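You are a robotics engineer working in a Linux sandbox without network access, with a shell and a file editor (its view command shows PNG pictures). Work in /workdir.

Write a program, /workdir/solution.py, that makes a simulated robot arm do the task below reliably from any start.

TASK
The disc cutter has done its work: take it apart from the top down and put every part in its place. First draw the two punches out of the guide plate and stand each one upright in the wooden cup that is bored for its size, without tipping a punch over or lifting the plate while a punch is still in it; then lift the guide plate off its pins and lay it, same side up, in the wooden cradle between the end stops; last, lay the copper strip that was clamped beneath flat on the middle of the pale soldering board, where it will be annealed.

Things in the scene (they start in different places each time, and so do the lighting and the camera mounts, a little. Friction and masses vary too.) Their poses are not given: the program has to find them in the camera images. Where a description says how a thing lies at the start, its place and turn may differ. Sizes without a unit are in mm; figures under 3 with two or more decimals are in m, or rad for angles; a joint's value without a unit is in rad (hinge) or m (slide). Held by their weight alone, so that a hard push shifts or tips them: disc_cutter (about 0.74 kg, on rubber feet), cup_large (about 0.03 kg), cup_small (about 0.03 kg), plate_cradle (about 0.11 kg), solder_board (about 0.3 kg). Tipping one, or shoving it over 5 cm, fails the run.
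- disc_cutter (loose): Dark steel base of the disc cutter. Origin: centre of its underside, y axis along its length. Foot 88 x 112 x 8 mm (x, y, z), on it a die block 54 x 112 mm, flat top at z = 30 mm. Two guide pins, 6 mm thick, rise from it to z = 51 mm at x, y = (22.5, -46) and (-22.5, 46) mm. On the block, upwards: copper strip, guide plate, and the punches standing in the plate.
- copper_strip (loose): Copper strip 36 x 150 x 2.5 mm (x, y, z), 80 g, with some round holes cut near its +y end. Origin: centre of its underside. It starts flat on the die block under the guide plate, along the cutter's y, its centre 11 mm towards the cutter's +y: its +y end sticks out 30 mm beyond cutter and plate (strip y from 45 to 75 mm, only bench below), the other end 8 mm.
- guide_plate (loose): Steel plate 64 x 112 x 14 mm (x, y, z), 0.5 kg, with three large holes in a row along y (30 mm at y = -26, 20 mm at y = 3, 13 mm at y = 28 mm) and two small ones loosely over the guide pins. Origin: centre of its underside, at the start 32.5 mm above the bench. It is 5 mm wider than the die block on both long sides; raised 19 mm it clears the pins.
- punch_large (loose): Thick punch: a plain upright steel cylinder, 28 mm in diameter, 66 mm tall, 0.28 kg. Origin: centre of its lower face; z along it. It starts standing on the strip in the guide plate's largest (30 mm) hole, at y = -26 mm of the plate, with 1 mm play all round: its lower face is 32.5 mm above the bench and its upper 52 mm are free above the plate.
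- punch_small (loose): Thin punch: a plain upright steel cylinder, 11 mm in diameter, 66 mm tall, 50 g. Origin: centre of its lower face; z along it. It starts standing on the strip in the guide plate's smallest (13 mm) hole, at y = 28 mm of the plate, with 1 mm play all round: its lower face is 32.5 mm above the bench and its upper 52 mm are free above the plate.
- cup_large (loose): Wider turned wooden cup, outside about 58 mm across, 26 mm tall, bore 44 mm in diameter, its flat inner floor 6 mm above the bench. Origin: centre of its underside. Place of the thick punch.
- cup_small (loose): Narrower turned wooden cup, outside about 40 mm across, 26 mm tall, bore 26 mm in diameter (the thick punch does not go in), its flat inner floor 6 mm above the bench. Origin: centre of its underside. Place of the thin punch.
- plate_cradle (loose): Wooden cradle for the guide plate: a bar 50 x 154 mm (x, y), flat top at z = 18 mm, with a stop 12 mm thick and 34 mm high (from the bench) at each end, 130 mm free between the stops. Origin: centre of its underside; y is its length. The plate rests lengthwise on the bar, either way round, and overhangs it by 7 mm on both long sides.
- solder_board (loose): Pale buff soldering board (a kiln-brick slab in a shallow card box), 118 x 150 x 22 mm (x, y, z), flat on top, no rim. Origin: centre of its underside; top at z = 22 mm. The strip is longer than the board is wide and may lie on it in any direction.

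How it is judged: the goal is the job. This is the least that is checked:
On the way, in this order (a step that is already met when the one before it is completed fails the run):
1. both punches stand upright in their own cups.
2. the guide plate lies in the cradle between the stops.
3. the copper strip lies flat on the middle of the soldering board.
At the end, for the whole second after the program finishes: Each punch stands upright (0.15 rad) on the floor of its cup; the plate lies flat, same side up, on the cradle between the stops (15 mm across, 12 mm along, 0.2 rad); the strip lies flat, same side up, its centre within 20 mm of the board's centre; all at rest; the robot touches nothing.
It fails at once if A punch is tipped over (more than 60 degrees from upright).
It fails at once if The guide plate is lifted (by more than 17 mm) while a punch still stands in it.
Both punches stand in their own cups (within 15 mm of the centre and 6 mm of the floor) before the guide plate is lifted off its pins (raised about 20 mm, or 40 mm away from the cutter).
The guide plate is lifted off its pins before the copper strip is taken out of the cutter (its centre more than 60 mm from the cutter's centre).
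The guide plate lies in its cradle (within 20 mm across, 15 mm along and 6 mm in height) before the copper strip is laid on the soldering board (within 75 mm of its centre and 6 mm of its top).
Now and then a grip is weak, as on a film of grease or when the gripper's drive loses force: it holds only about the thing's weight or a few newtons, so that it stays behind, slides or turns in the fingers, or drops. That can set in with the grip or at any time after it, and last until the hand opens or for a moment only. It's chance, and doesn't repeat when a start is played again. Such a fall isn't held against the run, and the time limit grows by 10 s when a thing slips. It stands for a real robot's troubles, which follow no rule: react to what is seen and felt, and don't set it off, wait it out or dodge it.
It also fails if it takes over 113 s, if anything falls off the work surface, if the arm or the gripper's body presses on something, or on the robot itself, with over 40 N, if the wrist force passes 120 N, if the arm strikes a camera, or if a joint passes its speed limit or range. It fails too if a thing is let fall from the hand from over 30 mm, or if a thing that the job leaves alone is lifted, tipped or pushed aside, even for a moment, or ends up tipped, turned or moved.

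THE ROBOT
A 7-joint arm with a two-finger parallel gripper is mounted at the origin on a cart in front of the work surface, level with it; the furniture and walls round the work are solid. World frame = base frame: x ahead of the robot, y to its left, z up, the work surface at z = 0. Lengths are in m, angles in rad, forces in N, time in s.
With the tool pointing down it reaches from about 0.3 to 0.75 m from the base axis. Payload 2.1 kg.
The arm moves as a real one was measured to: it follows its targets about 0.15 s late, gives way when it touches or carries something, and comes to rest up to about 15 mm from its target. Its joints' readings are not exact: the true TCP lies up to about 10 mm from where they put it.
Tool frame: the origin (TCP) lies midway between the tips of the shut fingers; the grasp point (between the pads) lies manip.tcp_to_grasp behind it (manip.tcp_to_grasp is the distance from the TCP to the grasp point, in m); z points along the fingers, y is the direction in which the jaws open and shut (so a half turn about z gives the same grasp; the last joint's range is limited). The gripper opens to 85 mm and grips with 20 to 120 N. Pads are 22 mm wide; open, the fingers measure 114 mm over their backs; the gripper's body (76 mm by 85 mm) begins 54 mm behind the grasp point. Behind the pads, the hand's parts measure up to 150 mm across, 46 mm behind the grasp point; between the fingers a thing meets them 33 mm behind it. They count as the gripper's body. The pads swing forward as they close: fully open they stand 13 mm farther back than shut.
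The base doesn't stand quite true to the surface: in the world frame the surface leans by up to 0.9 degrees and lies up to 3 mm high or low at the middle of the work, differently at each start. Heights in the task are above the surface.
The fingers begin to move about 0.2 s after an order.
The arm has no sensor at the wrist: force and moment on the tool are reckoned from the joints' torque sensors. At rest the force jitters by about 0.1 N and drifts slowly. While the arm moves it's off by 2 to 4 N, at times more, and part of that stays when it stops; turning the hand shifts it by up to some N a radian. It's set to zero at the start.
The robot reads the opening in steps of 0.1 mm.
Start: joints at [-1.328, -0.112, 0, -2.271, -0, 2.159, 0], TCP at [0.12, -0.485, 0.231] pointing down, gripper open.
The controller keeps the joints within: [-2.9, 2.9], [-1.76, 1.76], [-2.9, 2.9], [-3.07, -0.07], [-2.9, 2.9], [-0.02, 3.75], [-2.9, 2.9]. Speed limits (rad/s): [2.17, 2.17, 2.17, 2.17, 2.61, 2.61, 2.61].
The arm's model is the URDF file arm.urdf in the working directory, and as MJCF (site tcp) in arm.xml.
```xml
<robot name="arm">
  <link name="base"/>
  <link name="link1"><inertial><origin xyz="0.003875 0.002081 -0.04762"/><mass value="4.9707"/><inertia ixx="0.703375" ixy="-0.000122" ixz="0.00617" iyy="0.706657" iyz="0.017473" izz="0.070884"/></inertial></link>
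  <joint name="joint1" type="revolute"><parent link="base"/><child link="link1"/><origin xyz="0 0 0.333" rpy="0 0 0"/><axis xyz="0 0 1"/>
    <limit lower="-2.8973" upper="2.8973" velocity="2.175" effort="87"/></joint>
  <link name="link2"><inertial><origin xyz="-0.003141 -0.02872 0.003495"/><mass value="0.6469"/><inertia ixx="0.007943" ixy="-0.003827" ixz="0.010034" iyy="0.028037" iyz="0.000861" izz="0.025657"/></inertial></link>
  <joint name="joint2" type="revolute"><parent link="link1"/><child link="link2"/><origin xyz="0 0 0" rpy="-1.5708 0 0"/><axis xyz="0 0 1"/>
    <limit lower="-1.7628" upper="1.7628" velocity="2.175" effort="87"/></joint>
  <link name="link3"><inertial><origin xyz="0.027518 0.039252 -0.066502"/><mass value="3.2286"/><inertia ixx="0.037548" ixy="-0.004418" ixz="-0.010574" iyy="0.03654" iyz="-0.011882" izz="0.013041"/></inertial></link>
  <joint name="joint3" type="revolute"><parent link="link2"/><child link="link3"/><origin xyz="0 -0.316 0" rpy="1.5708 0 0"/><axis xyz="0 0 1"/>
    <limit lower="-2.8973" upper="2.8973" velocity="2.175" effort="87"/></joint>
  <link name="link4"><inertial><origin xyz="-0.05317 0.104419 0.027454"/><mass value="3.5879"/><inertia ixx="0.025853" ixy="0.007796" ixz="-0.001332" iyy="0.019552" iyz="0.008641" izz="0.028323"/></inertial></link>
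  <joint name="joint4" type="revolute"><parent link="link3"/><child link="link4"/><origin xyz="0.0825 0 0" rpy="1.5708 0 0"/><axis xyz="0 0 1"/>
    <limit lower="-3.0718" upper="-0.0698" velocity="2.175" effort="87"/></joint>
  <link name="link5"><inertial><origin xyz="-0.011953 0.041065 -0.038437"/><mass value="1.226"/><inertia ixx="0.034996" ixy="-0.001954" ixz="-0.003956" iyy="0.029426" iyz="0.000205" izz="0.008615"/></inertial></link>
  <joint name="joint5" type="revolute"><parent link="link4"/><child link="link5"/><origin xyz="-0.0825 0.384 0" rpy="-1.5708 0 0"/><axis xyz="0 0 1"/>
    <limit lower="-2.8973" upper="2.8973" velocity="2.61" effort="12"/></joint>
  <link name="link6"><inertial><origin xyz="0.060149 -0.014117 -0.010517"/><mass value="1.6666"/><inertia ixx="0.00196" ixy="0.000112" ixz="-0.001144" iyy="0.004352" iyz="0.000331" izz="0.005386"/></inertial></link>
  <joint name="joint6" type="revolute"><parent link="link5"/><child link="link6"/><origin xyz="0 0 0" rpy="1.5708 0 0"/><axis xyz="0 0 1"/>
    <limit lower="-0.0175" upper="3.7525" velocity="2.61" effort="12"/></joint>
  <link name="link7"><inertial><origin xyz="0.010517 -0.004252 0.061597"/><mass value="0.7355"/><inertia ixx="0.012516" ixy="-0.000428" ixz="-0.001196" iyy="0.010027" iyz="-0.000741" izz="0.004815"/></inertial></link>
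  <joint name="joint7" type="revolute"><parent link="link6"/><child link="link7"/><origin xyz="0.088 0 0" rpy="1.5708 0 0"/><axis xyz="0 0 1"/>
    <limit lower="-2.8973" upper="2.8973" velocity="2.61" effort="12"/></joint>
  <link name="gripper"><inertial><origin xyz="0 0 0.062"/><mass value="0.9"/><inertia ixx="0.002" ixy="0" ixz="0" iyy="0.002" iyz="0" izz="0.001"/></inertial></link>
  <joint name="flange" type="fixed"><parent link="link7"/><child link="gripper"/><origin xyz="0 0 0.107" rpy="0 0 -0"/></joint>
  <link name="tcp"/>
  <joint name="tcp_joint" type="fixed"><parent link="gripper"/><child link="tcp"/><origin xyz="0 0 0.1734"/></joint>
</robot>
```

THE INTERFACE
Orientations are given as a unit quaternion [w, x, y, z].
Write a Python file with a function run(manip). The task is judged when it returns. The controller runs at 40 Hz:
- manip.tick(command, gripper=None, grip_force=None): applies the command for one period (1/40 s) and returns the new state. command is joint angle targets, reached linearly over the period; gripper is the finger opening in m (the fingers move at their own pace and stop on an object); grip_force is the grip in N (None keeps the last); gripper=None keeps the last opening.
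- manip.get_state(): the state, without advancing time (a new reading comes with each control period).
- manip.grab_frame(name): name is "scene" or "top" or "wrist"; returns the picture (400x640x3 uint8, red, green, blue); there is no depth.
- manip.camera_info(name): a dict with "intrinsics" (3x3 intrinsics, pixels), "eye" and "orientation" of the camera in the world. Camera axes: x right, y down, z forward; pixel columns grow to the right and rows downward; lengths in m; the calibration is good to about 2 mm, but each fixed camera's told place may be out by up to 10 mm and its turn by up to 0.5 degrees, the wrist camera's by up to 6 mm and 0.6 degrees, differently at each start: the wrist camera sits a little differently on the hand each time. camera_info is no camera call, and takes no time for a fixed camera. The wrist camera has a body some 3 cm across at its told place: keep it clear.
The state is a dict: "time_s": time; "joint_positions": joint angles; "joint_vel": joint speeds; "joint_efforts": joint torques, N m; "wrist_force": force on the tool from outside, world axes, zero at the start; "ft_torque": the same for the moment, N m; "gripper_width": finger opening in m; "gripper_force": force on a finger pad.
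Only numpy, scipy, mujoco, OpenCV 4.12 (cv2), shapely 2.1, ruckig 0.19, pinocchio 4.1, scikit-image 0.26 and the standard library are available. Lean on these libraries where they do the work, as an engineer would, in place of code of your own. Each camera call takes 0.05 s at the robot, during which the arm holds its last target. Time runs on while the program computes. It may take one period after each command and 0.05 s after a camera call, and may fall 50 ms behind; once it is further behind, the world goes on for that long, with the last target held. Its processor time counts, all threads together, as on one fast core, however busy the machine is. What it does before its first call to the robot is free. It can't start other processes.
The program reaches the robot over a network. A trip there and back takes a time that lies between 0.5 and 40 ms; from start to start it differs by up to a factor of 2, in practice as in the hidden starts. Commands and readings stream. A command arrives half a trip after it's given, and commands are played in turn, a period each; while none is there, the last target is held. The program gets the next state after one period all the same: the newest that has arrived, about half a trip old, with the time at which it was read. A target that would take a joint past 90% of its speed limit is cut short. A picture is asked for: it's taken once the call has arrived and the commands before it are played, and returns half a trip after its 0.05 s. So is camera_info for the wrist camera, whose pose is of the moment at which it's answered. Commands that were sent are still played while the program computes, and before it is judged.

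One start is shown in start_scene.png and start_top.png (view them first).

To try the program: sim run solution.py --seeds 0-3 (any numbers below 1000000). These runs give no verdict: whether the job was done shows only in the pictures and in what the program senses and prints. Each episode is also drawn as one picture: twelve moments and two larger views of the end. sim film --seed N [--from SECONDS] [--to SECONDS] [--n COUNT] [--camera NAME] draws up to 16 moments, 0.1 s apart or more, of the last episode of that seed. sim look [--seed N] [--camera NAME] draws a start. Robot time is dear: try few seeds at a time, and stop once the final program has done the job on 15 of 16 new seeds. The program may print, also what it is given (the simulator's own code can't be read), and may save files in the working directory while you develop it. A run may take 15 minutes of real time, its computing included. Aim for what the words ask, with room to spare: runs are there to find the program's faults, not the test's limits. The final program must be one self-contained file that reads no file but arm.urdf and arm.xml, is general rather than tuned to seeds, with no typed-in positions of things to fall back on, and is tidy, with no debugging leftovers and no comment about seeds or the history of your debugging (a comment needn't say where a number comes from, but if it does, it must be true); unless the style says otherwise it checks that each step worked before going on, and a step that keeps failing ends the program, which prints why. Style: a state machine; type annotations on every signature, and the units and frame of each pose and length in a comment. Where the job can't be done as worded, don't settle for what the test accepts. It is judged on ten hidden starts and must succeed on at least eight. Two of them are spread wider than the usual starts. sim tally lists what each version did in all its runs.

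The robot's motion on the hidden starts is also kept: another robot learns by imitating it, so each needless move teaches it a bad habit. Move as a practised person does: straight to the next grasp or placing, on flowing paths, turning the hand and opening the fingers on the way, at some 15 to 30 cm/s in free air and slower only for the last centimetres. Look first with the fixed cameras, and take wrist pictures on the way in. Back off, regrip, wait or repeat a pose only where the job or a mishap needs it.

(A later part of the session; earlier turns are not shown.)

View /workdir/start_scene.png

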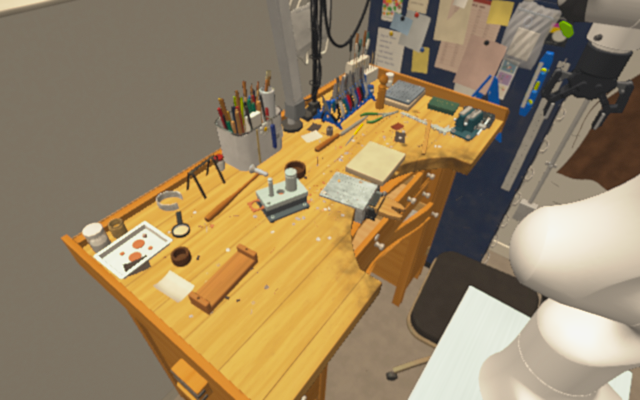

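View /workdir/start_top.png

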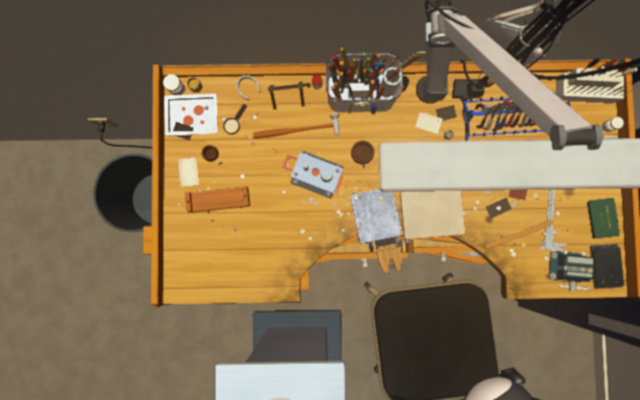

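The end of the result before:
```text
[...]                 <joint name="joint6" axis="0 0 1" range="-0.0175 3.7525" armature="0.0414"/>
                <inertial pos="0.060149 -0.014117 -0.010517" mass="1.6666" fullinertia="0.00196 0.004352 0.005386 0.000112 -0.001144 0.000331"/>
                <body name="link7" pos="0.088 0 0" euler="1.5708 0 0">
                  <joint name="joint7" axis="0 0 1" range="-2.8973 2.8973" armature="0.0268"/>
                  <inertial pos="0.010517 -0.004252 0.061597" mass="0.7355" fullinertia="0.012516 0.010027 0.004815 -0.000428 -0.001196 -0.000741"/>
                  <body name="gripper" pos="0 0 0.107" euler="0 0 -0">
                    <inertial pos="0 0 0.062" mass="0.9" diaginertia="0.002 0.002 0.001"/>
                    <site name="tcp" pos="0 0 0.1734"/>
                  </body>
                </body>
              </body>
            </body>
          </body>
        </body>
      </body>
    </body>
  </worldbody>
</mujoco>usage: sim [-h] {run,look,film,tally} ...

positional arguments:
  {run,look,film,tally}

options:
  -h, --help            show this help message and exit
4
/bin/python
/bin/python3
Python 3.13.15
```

```bash
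cd /workdir; for c in run look film tally; do sim $c --help; done; ls pics; sim look --seed 1; sim look --seed 1 --camera wrist; ls pics
```

```text
usage: sim run [-h] [--seeds SEEDS] [--film] program

positional arguments:
  program

options:
  -h, --help     show this help message and exit
  --seeds SEEDS
  --film
usage: sim look [-h] [--seed SEED] [--camera CAMERA]

options:
  -h, --help       show this help message and exit
  --seed SEED
  --camera CAMERA
usage: sim film [-h] [--seed SEED] [--from START] [--to STOP] [--n N]
                [--camera CAMERA]

options:
  -h, --help       show this help message and exit
  --seed SEED
  --from START
  --to STOP
  --n N
  --camera CAMERA
usage: sim tally [-h] [program]

positional arguments:
  program

options:
  -h, --help  show this help message and exit
picture: /workdir/pics/look_1.png
picture: /workdir/pics/look_2.png
look_1.png
look_2.png
```

View /workdir/pics/look_1.png

View /workdir/pics/look_2.png

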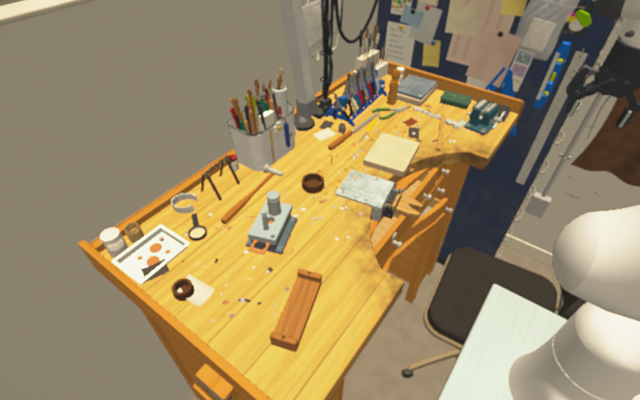

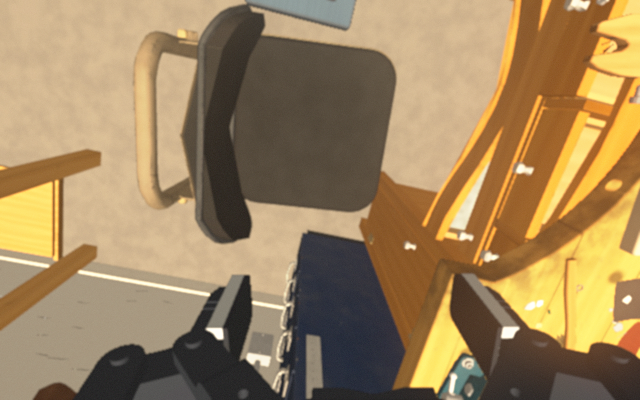

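```bash
cd /workdir; mkdir -p dev data; cat > dev/cap.py <<'E'
import pickle, time, numpy as np, os
def run(manip):
    d={'state':manip.get_state()}
    for n in ['scene','top','wrist']:
        d[n]=manip.grab_frame(n); d[n+'_info']=manip.camera_info(n)
    k=len([f for f in os.listdir('data') if f.startswith('cap')])
    pickle.dump(d,open('data/cap_%d.pkl'%(time.time_ns()//1000),'wb'))
    print(manip.tcp_to_grasp,[a for a in dir(manip) if a[0]!='_'], os.getcwd())
    print({k:v for k,v in d.items() if k not in('scene','top','wrist')})
E
time sim run dev/cap.py --seeds 0-1; ls data pics
```

```text
seed 0: ran (1.57 s)
  peaks (forces smoothed over 0.04 s; joint_speed as a share of its limit): {'wrist_N': 0.08, 'joint_speed': 0.0}
  printed:
    0.0187 ['IKError', 'camera_info', 'get_state', 'grab_frame', 'tcp_to_grasp', 'tick'] /workdir
    {'state': {'time_s': 0.0, 'joint_positions': array([-1.32800155e+00, -1.12170062e-01,  3.91554875e-05, -2.27238562e+00,
            1.23798072e-08,  2.15901521e+00,  2.86306816e-06]), 'joint_vel': array([-1.98838300e-03, -8.36153322e-04, -1.27841728e-03, -1.70121414e-05,
            9.57865132e-04,  3.70003531e-03,  5.06484109e-04]), 'joint_efforts': array([ -0.0603367 , -26.08214232,  -0.18713747,  22.79514033,
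             0.58261878,   2.55469322,   0.04676374]), 'wrist_force': array([0., 0., 0.]), 'ft_torque': array([-0.00354998, -0.00229626, -0.00533974]), 'gripper_force': 0.0, 'gripper_width': 0.085344}, 'scene_info': {'intrinsics': array([[377.26647438,   0.        , 318.74976572],
           [  0.        , 377.26647438, 200.81586562],
           [  0.        ,   0.        ,   1.        ]]), 'eye': array([0.16197708, 0.38415892, 0.66761921]), 'orientation': array([ 0.11946886, -0.25772335,  0.8859217 , -0.36667233])}, 'top_info': {'intrinsics': array([[539.33760977,   0.        , 325.23971275],
           [  0.        , 539.33760977, 199.25490898],
           [  0.        ,   0.        ,   1.        ]]), 'eye': array([ 0.46929783, -0.10688235,  1.36968976]), 'orientation': array([ 0.02385289, -0.70664821,  0.7069122 , -0.0188279 ])}, 'wrist_info': {'intrinsics': array([[344.01162921,   0.        , 320.10032043],
           [  0.        , 344.01162921, 203.07483912],
           [  0.        ,   0.        ,   1.        ]]), 'eye': array([ 0.08385344, -0.41230703,  0.37423741]), 'orientation': array([0.15514394, 0.98039814, 0.11994035, 0.01908306])}}
seed 1: ran (1.56 s)
  peaks (forces smoothed over 0.04 s; joint_speed as a share of its limit): {'wrist_N': 0.07, 'joint_speed': 0.0}
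  printed:
    0.0187 ['IKError', 'camera_info', 'get_state', 'grab_frame', 'tcp_to_grasp', 'tick'] /workdir
    {'state': {'time_s': 0.0, 'joint_positions': array([-1.32799949e+00, -1.12170989e-01,  3.68070830e-07, -2.27239008e+00,
            5.69739339e-07,  2.15901928e+00, -7.29682976e-07]), 'joint_vel': array([-0.00167711, -0.00031569,  0.0020784 ,  0.0016122 ,  0.00126727,
            0.00135754,  0.00044037]), 'joint_efforts': array([  0.32459067, -26.22696112,   0.23435547,  22.74788553,
             0.58725159,   2.54292325,   0.04490657]), 'wrist_force': array([0., 0., 0.]), 'ft_torque': array([ 0.00526931, -0.01205593,  0.00356687]), 'gripper_force': 0.0, 'gripper_width': 0.085344}, 'scene_info': {'intrinsics': array([[377.26647438,   0.        , 318.74976572],
           [  0.        , 377.26647438, 200.81586562],
           [  0.        ,   0.        ,   1.        ]]), 'eye': array([0.18791951, 0.40981113, 0.66332224]), 'orientation': array([ 0.11898448, -0.29054585,  0.87564213, -0.36698318])}, 'top_info': {'intrinsics': array([[539.33760977,   0.        , 325.23971275],
           [  0.        , 539.33760977, 199.25490898],
           [  0.        ,   0.        ,   1.        ]]), 'eye': array([ 0.48065628, -0.10351124,  1.35989767]), 'orientation': array([ 0.00688648, -0.70028218,  0.7137616 , -0.01009062])}, 'wrist_info': {'intrinsics': array([[344.01162921,   0.        , 320.10032043],
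           [  0.        , 344.01162921, 203.07483912],
           [  0.        ,   0.        ,   1.        ]]), 'eye': array([ 0.083842  , -0.41230833,  0.37424148]), 'orientation': array([0.15514369, 0.98040038, 0.11992245, 0.01908217])}}
2 run
data:
cap_1799224808468254.pkl
cap_1799224809540395.pkl

pics:
look_1.png
look_2.png

real	0m5.158s
user	0m0.023s
sys	0m0.011s
```

```bash
cd /workdir; time sim run dev/cap.py --seeds 2-23 | grep -c ran; ls data | wc -l
cat > dev/mont.py <<'E'
import pickle,glob,cv2,numpy as np
fs=sorted(glob.glob('data/cap_*.pkl'))
D=[pickle.load(open(f,'rb')) for f in fs]
for k in range(0,24,12):
    ims=[cv2.resize(d['top'][50:320,140:540],None,fx=1.5,fy=1.5,interpolation=cv2.INTER_CUBIC) for d in D[k:k+12]]
    M=np.vstack([np.hstack(ims[i:i+3]) for i in range(0,12,3)])
    cv2.imwrite('pics/top_%d.png'%k,M[:,:,::-1])
for d in D: print(d['top_info']['eye'].round(3),d['scene_info']['eye'].round(3))
E
python dev/mont.py
```

```text
22
24
[ 0.481 -0.104  1.36 ] [0.188 0.41  0.663]
[ 0.469 -0.107  1.37 ] [0.162 0.384 0.668]
[ 0.448 -0.12   1.383] [0.157 0.402 0.664]
[ 0.45  -0.129  1.392] [0.154 0.386 0.669]
[ 0.478 -0.102  1.358] [0.178 0.417 0.689]
[ 0.442 -0.125  1.386] [0.169 0.412 0.668]
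[ 0.462 -0.128  1.39 ] [0.188 0.42  0.694]
[ 0.454 -0.113  1.357] [0.143 0.392 0.661]
[ 0.448 -0.101  1.382] [0.152 0.41  0.68 ]
[ 0.454 -0.102  1.387] [0.163 0.427 0.659]
[ 0.47  -0.122  1.393] [0.155 0.411 0.667]
[ 0.433 -0.102  1.355] [0.144 0.418 0.671]
[ 0.432 -0.105  1.389] [0.17  0.413 0.665]
[ 0.479 -0.127  1.37 ] [0.171 0.406 0.666]
[ 0.432 -0.101  1.359] [0.162 0.412 0.651]
[ 0.445 -0.14   1.356] [0.14  0.397 0.655]
[ 0.439 -0.105  1.394] [0.161 0.392 0.672]
[ 0.456 -0.114  1.357] [0.17  0.393 0.67 ]
[ 0.438 -0.125  1.384] [0.16  0.384 0.675]
[ 0.421 -0.123  1.381] [0.16  0.402 0.675]
[ 0.46  -0.088  1.388] [0.144 0.404 0.651]
[ 0.485 -0.109  1.4  ] [0.166 0.405 0.7  ]
[ 0.443 -0.1    1.39 ] [0.152 0.393 0.661]
[ 0.474 -0.111  1.395] [0.143 0.421 0.664]

real	0m29.450s
user	0m0.034s
sys	0m0.004s
```

View /workdir/pics/top_0.png

View /workdir/pics/top_12.png

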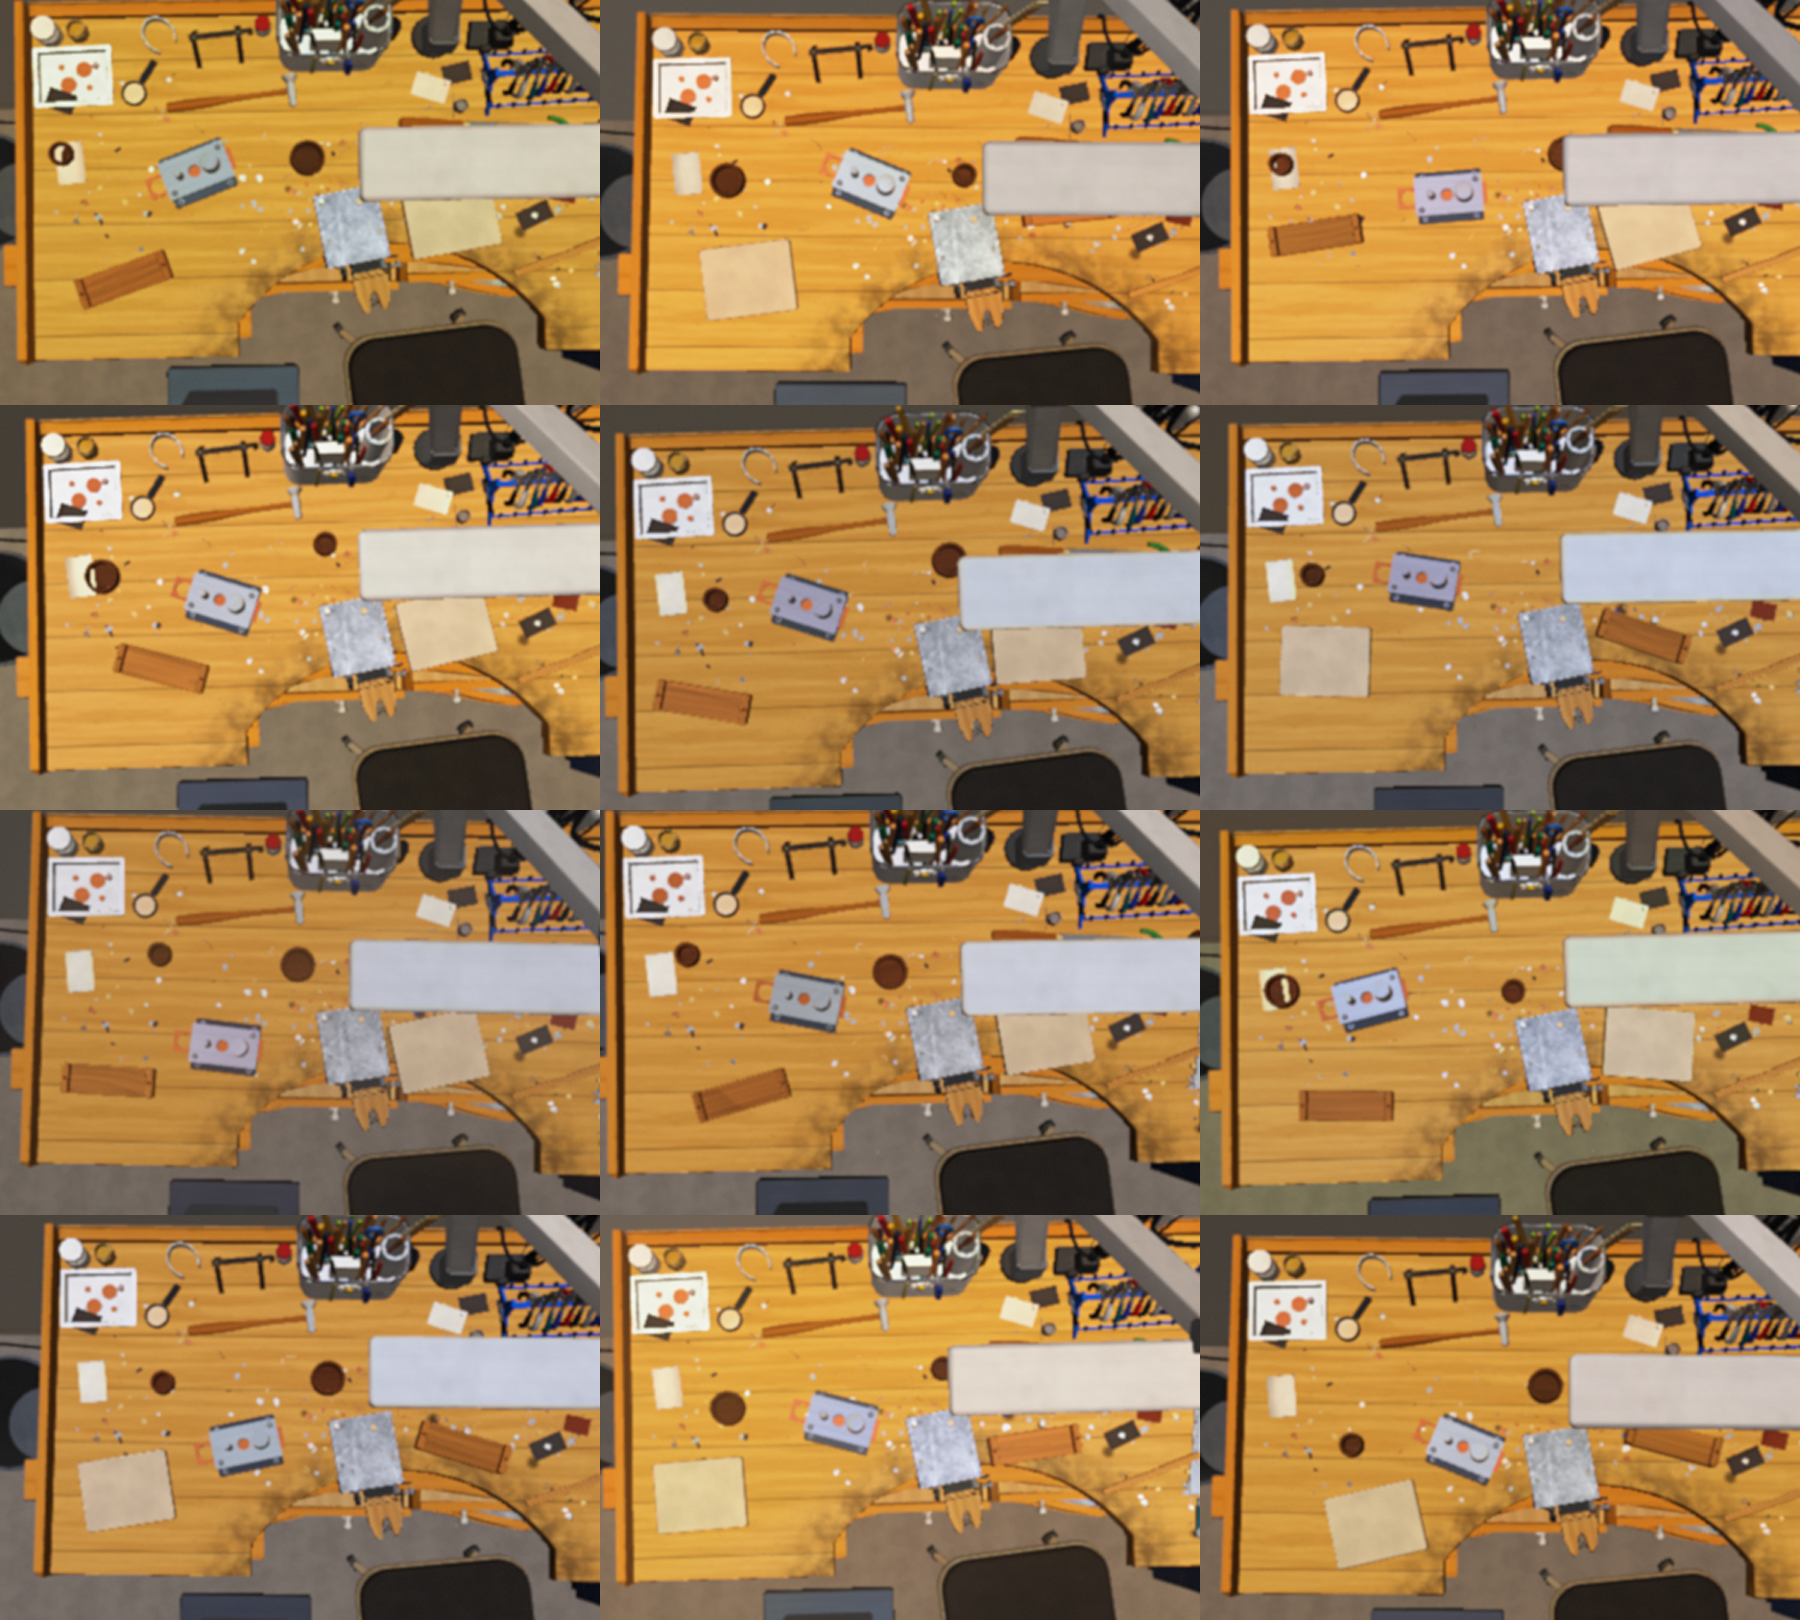

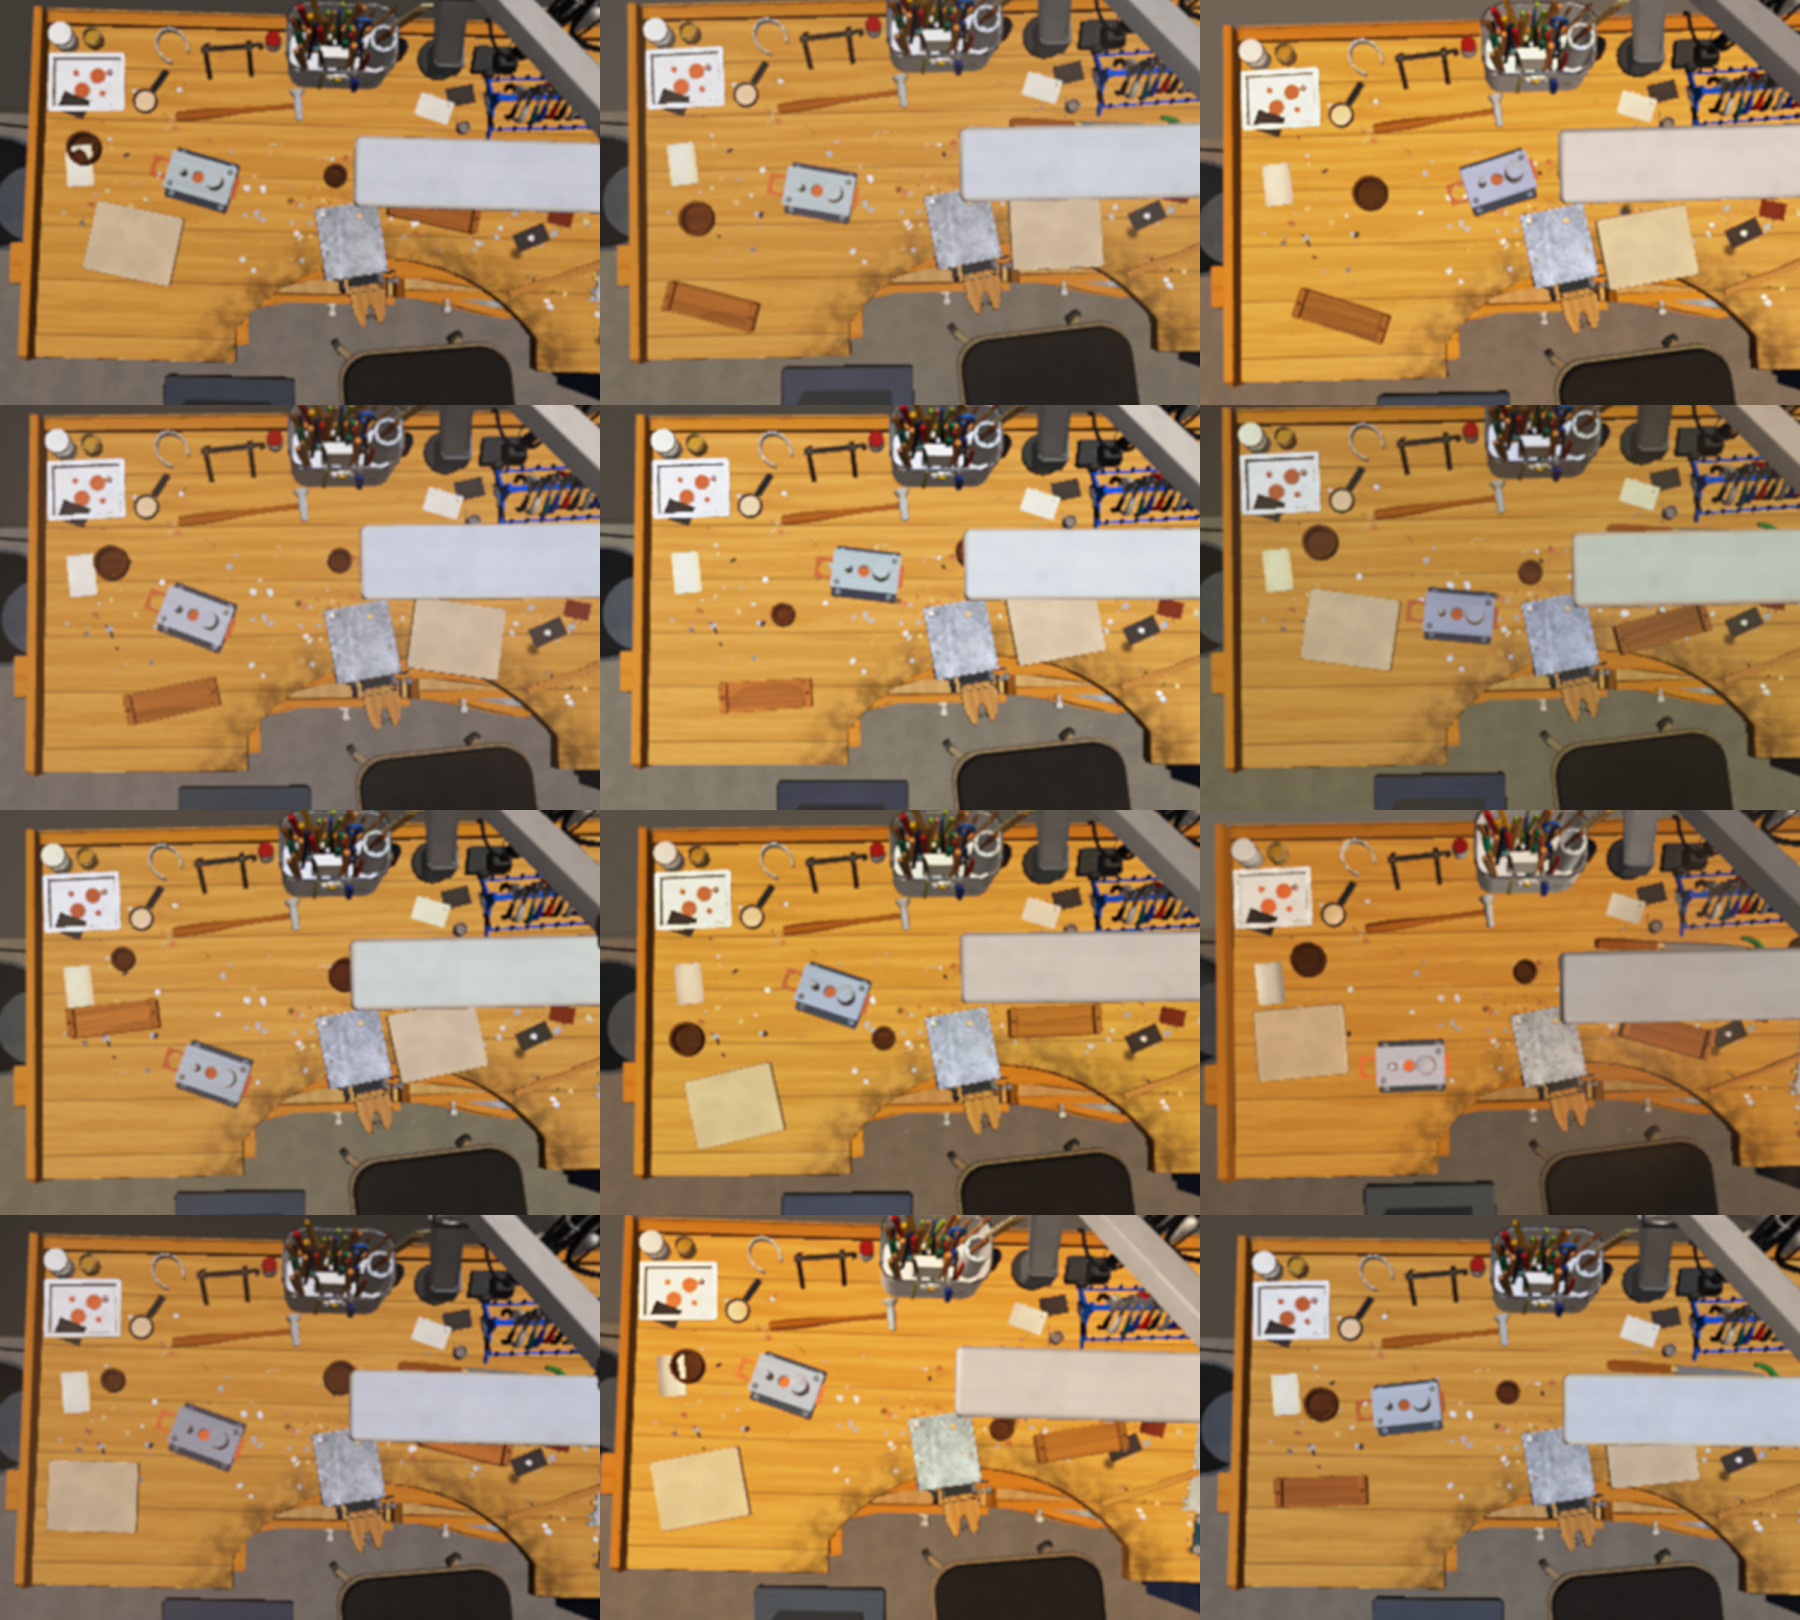

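```bash
cd /workdir; cat > dev/common.py <<'E'
import pickle,glob,cv2,numpy as np
from scipy.spatial.transform import Rotation as Rot
def caps(): return [pickle.load(open(f,'rb')) for f in sorted(glob.glob('/workdir/data/cap_*.pkl'))]
def RM(q): return Rot.from_quat([q[1],q[2],q[3],q[0]]).as_matrix()
def proj(info,P):
    c=(P-info['eye'])@RM(info['orientation']); K=info['intrinsics']
    return np.stack([K[0,0]*c[...,0]/c[...,2]+K[0,2],K[1,1]*c[...,1]/c[...,2]+K[1,2]],-1)
def ortho(im,info,z,res=0.001,x=(0.2,0.8),y=(-0.55,0.45)):
    X,Y=np.meshgrid(np.arange(x[1],x[0],-res),np.arange(y[1],y[0],-res),indexing='ij')
    uv=proj(info,np.stack([X,Y,X*0+z],-1)).astype(np.float32)
    return cv2.remap(im,uv[...,0],uv[...,1],cv2.INTER_CUBIC)
E
cat > dev/o.py <<'E'
from common import *
D=caps()
rows=[np.hstack([ortho(D[k][c],D[k][c+'_info'],0.02) for c in('top','scene')]) for k in (1,14,22)]
cv2.imwrite('pics/o.png',np.vstack(rows)[:,:,::-1])
# lamp corner triangulation
A=[];b=[]
for d in D:
    im=d['top'].astype(int); g=cv2.cvtColor(d['top'],cv2.COLOR_RGB2HSV)
    m=((g[...,1]<60)&(g[...,2]>140)).astype(np.uint8); m[:,:385]=0;
    col=m[110:215,450:470].mean(1)>.5; r=np.where(col)[0]
    n,l,s,c=cv2.connectedComponentsWithStats(((g[...,1]<60)&(g[...,2]>140)).astype(np.uint8)); 
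    i=l[165,520]; rr=np.where(l[:,520]==i)[0]; v=(rr.min()+rr.max())/2
    info=d['top_info'];K=info['intrinsics'];ray=RM(info['orientation'])@np.linalg.solve(K,[520,v,1])
    print(info['eye'][0].round(3),(ray[0]/-ray[2]).round(4),len(rr))
    A.append([1,ray[0]/-ray[2]]);b.append(info['eye'][0]+info['eye'][2]*ray[0]/-ray[2])
print(np.linalg.lstsq(np.array(A),np.array(b)))
E
python dev/o.py
```

View /workdir/pics/o.png

```text
0.481 0.0957 47
0.469 0.1166 49
0.448 0.1249 48
0.45 0.1387 46
0.478 0.0946 48
0.442 0.1424 46
0.462 0.1255 47
0.454 0.1217 48
0.448 0.1432 46
0.454 0.1501 47
0.47 0.1139 45
0.433 0.148 48
0.432 0.1452 46
0.479 0.1117 49
0.432 0.1594 48
0.445 0.1515 49
0.439 0.1402 47
0.456 0.1137 49
0.438 0.1526 46
0.421 0.169 45
0.46 0.109 45
0.485 0.1037 46
0.443 0.1363 45
0.474 0.0955 46
(array([0.55103254, 0.62657715]), array([0.00139985]), np.int32(2), array([4.93977687, 0.10284897]))
```

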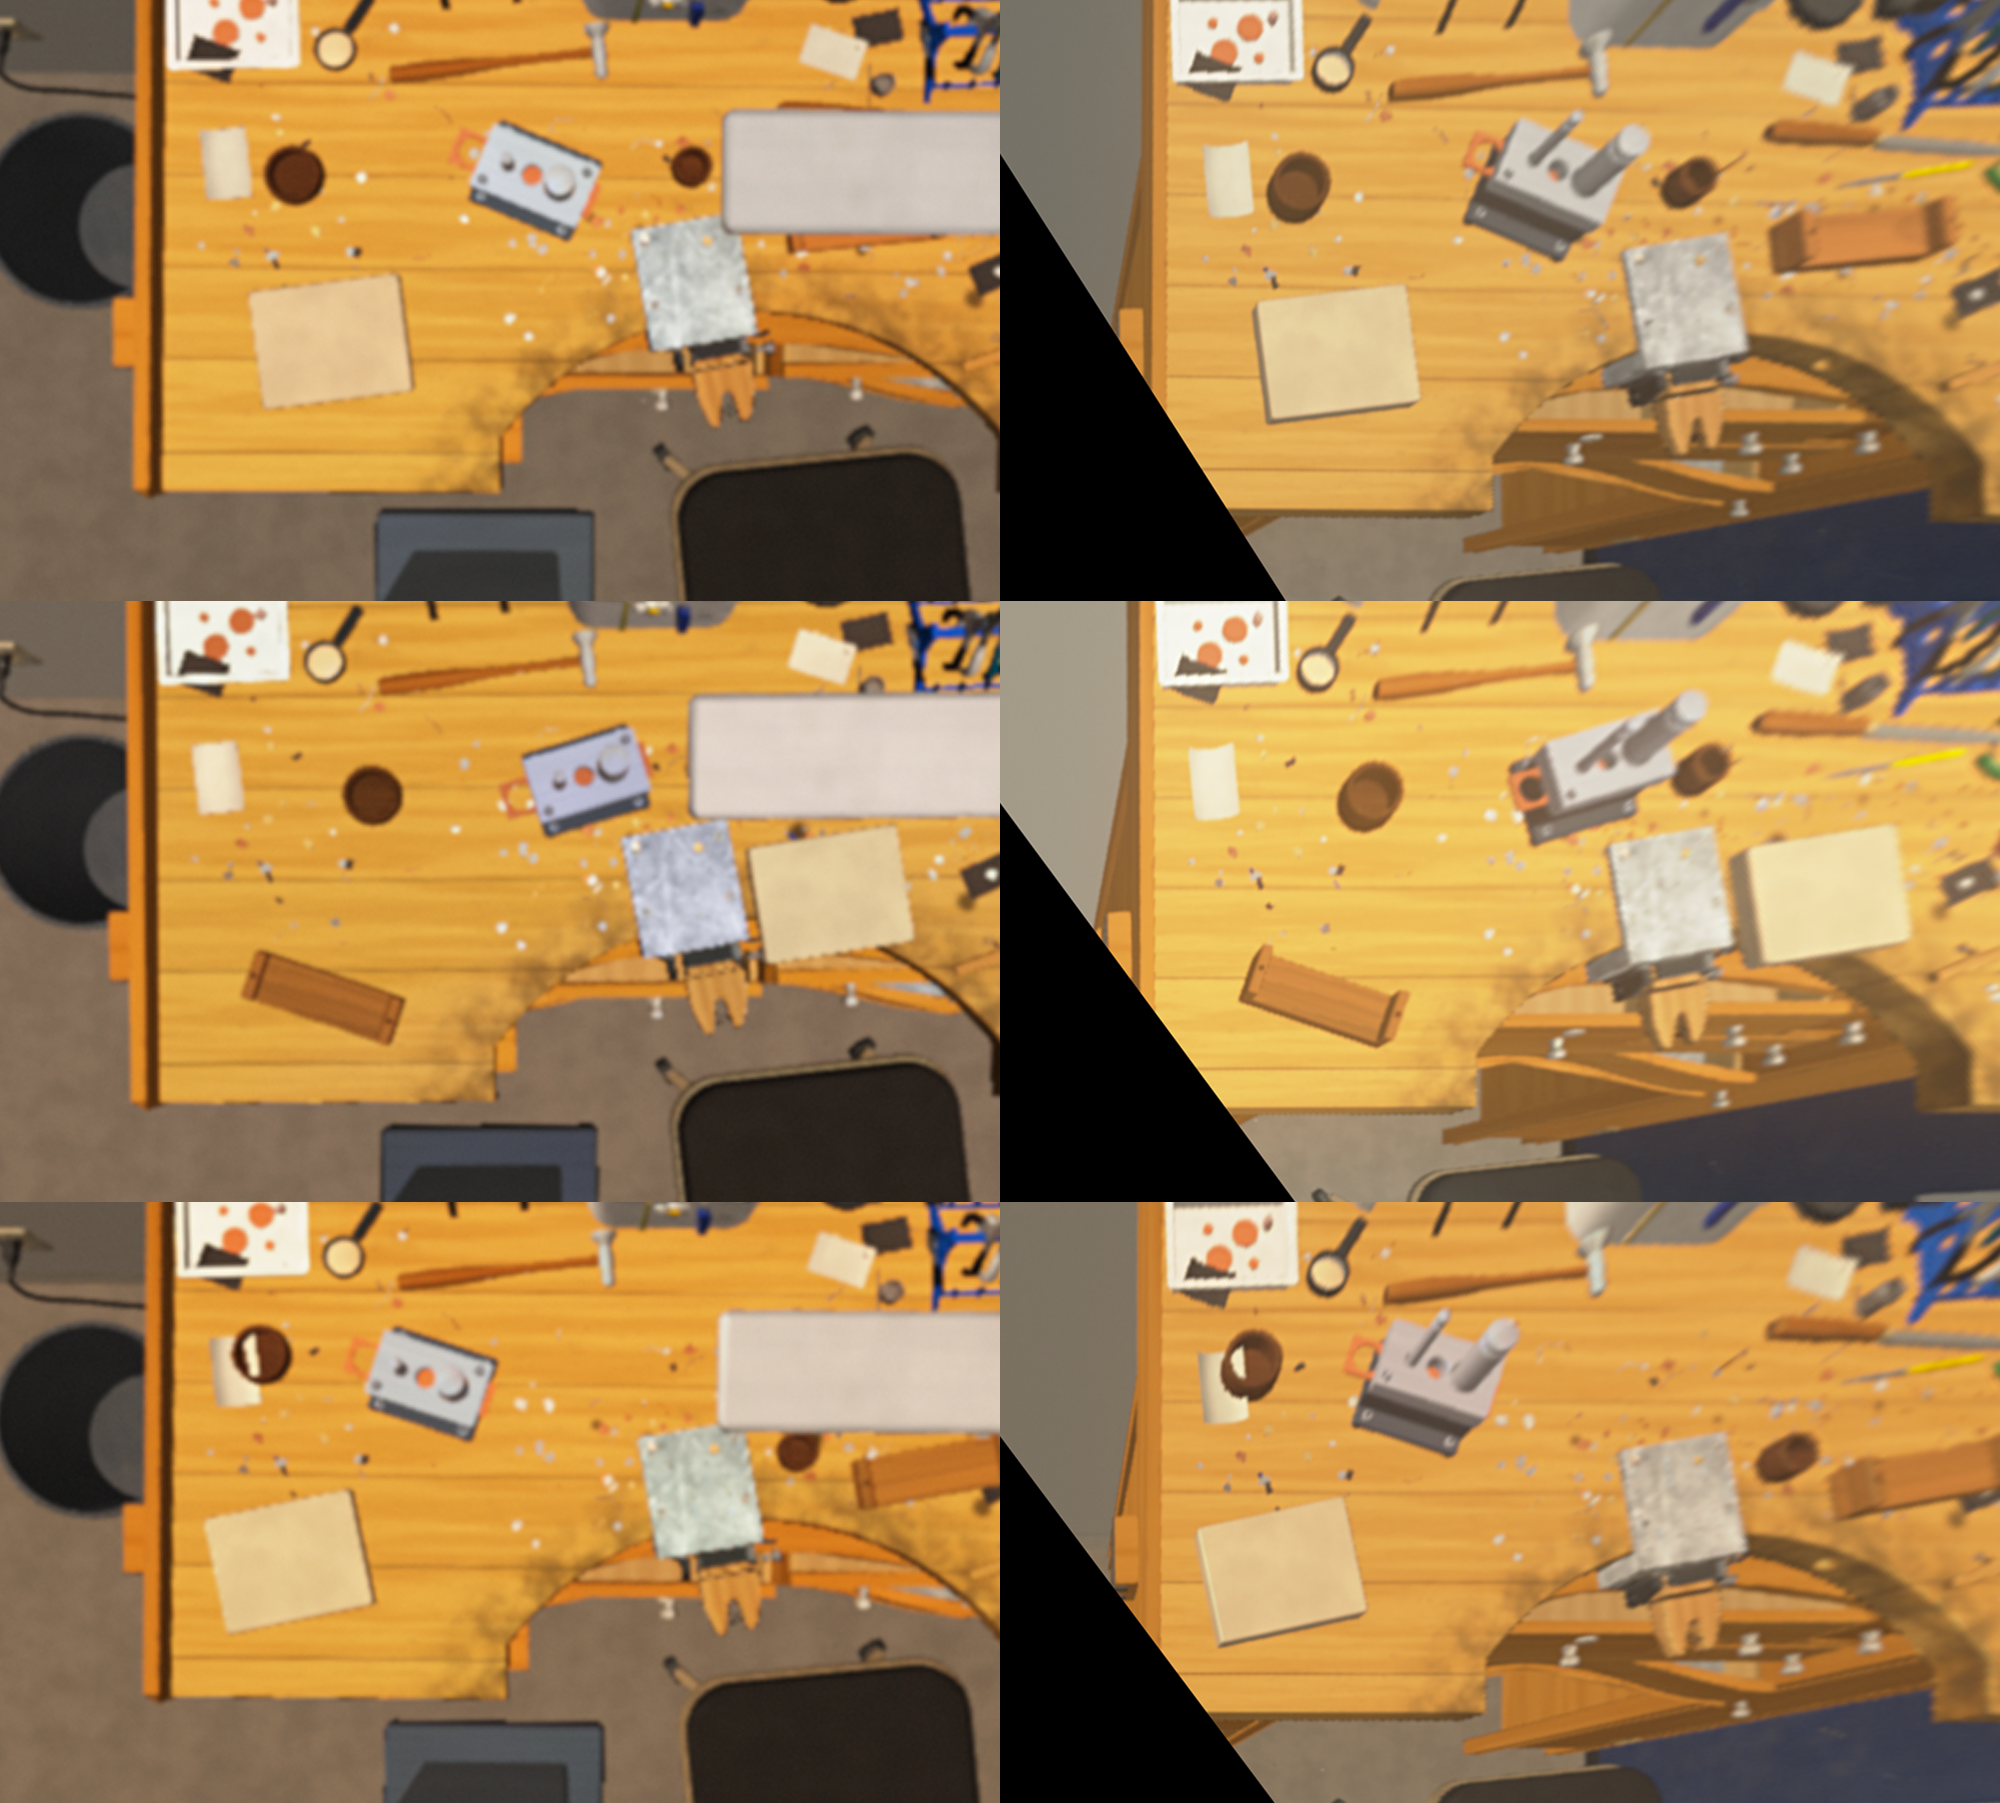

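```bash
cd /workdir; cat > dev/w.py <<'E'
from common import *
import mujoco
D=caps()
ims=[cv2.resize(np.hstack([d['wrist'][255:400,160:280],d['wrist'][255:400,430:550]]),None,fx=4,fy=4,interpolation=cv2.INTER_CUBIC) for d in D[:6]]
cv2.imwrite('pics/o.png',np.vstack([np.hstack(ims[i:i+2]) for i in (0,2,4)])[:,:,::-1])
m=mujoco.MjModel.from_xml_path('arm.xml');dd=mujoco.MjData(m)
for d in D[:4]:
    dd.qpos[:]=d['state']['joint_positions'];mujoco.mj_kinematics(m,dd)
    R=dd.site_xmat[0].reshape(3,3);p=dd.site_xpos[0]
    i=d['wrist_info'];print(R.T@(i['eye']-p),Rot.from_matrix(R.T@RM(i['orientation'])).as_euler('ZXY',degrees=True),d['state']['gripper_width'])
print(R,p,R.T@RM(i['orientation']))
E
python dev/w.py
```

View /workdir/pics/o.png

```text
[-0.07913776  0.01774682 -0.14328269] [-9.00344077e+01 -1.80546249e+01  1.18944155e-02] 0.085344
[-0.07913759  0.01775114 -0.14327729] [-9.00345460e+01 -1.80546982e+01  1.19457095e-02] 0.085344
[-0.07913582  0.01774738 -0.14328042] [-9.00346304e+01 -1.80545943e+01  1.17745540e-02] 0.085344
[-0.07913558  0.01774014 -0.14328847] [-9.00341633e+01 -1.80544212e+01  1.20039791e-02] 0.085344
[[ 2.40472814e-01 -9.70655832e-01 -2.87388298e-04]
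 [-9.70655138e-01 -2.40472985e-01  1.16051965e-03]
 [-1.19557429e-03 -1.18498266e-07 -9.99999285e-01]] [ 0.12008048 -0.48468714  0.23086486] [[-6.61192900e-04  9.50762405e-01  3.09920009e-01]
 [-9.99999762e-01 -5.66903468e-04 -3.94302510e-04]
 [-1.99193275e-04 -3.09920196e-01  9.50762553e-01]]
```

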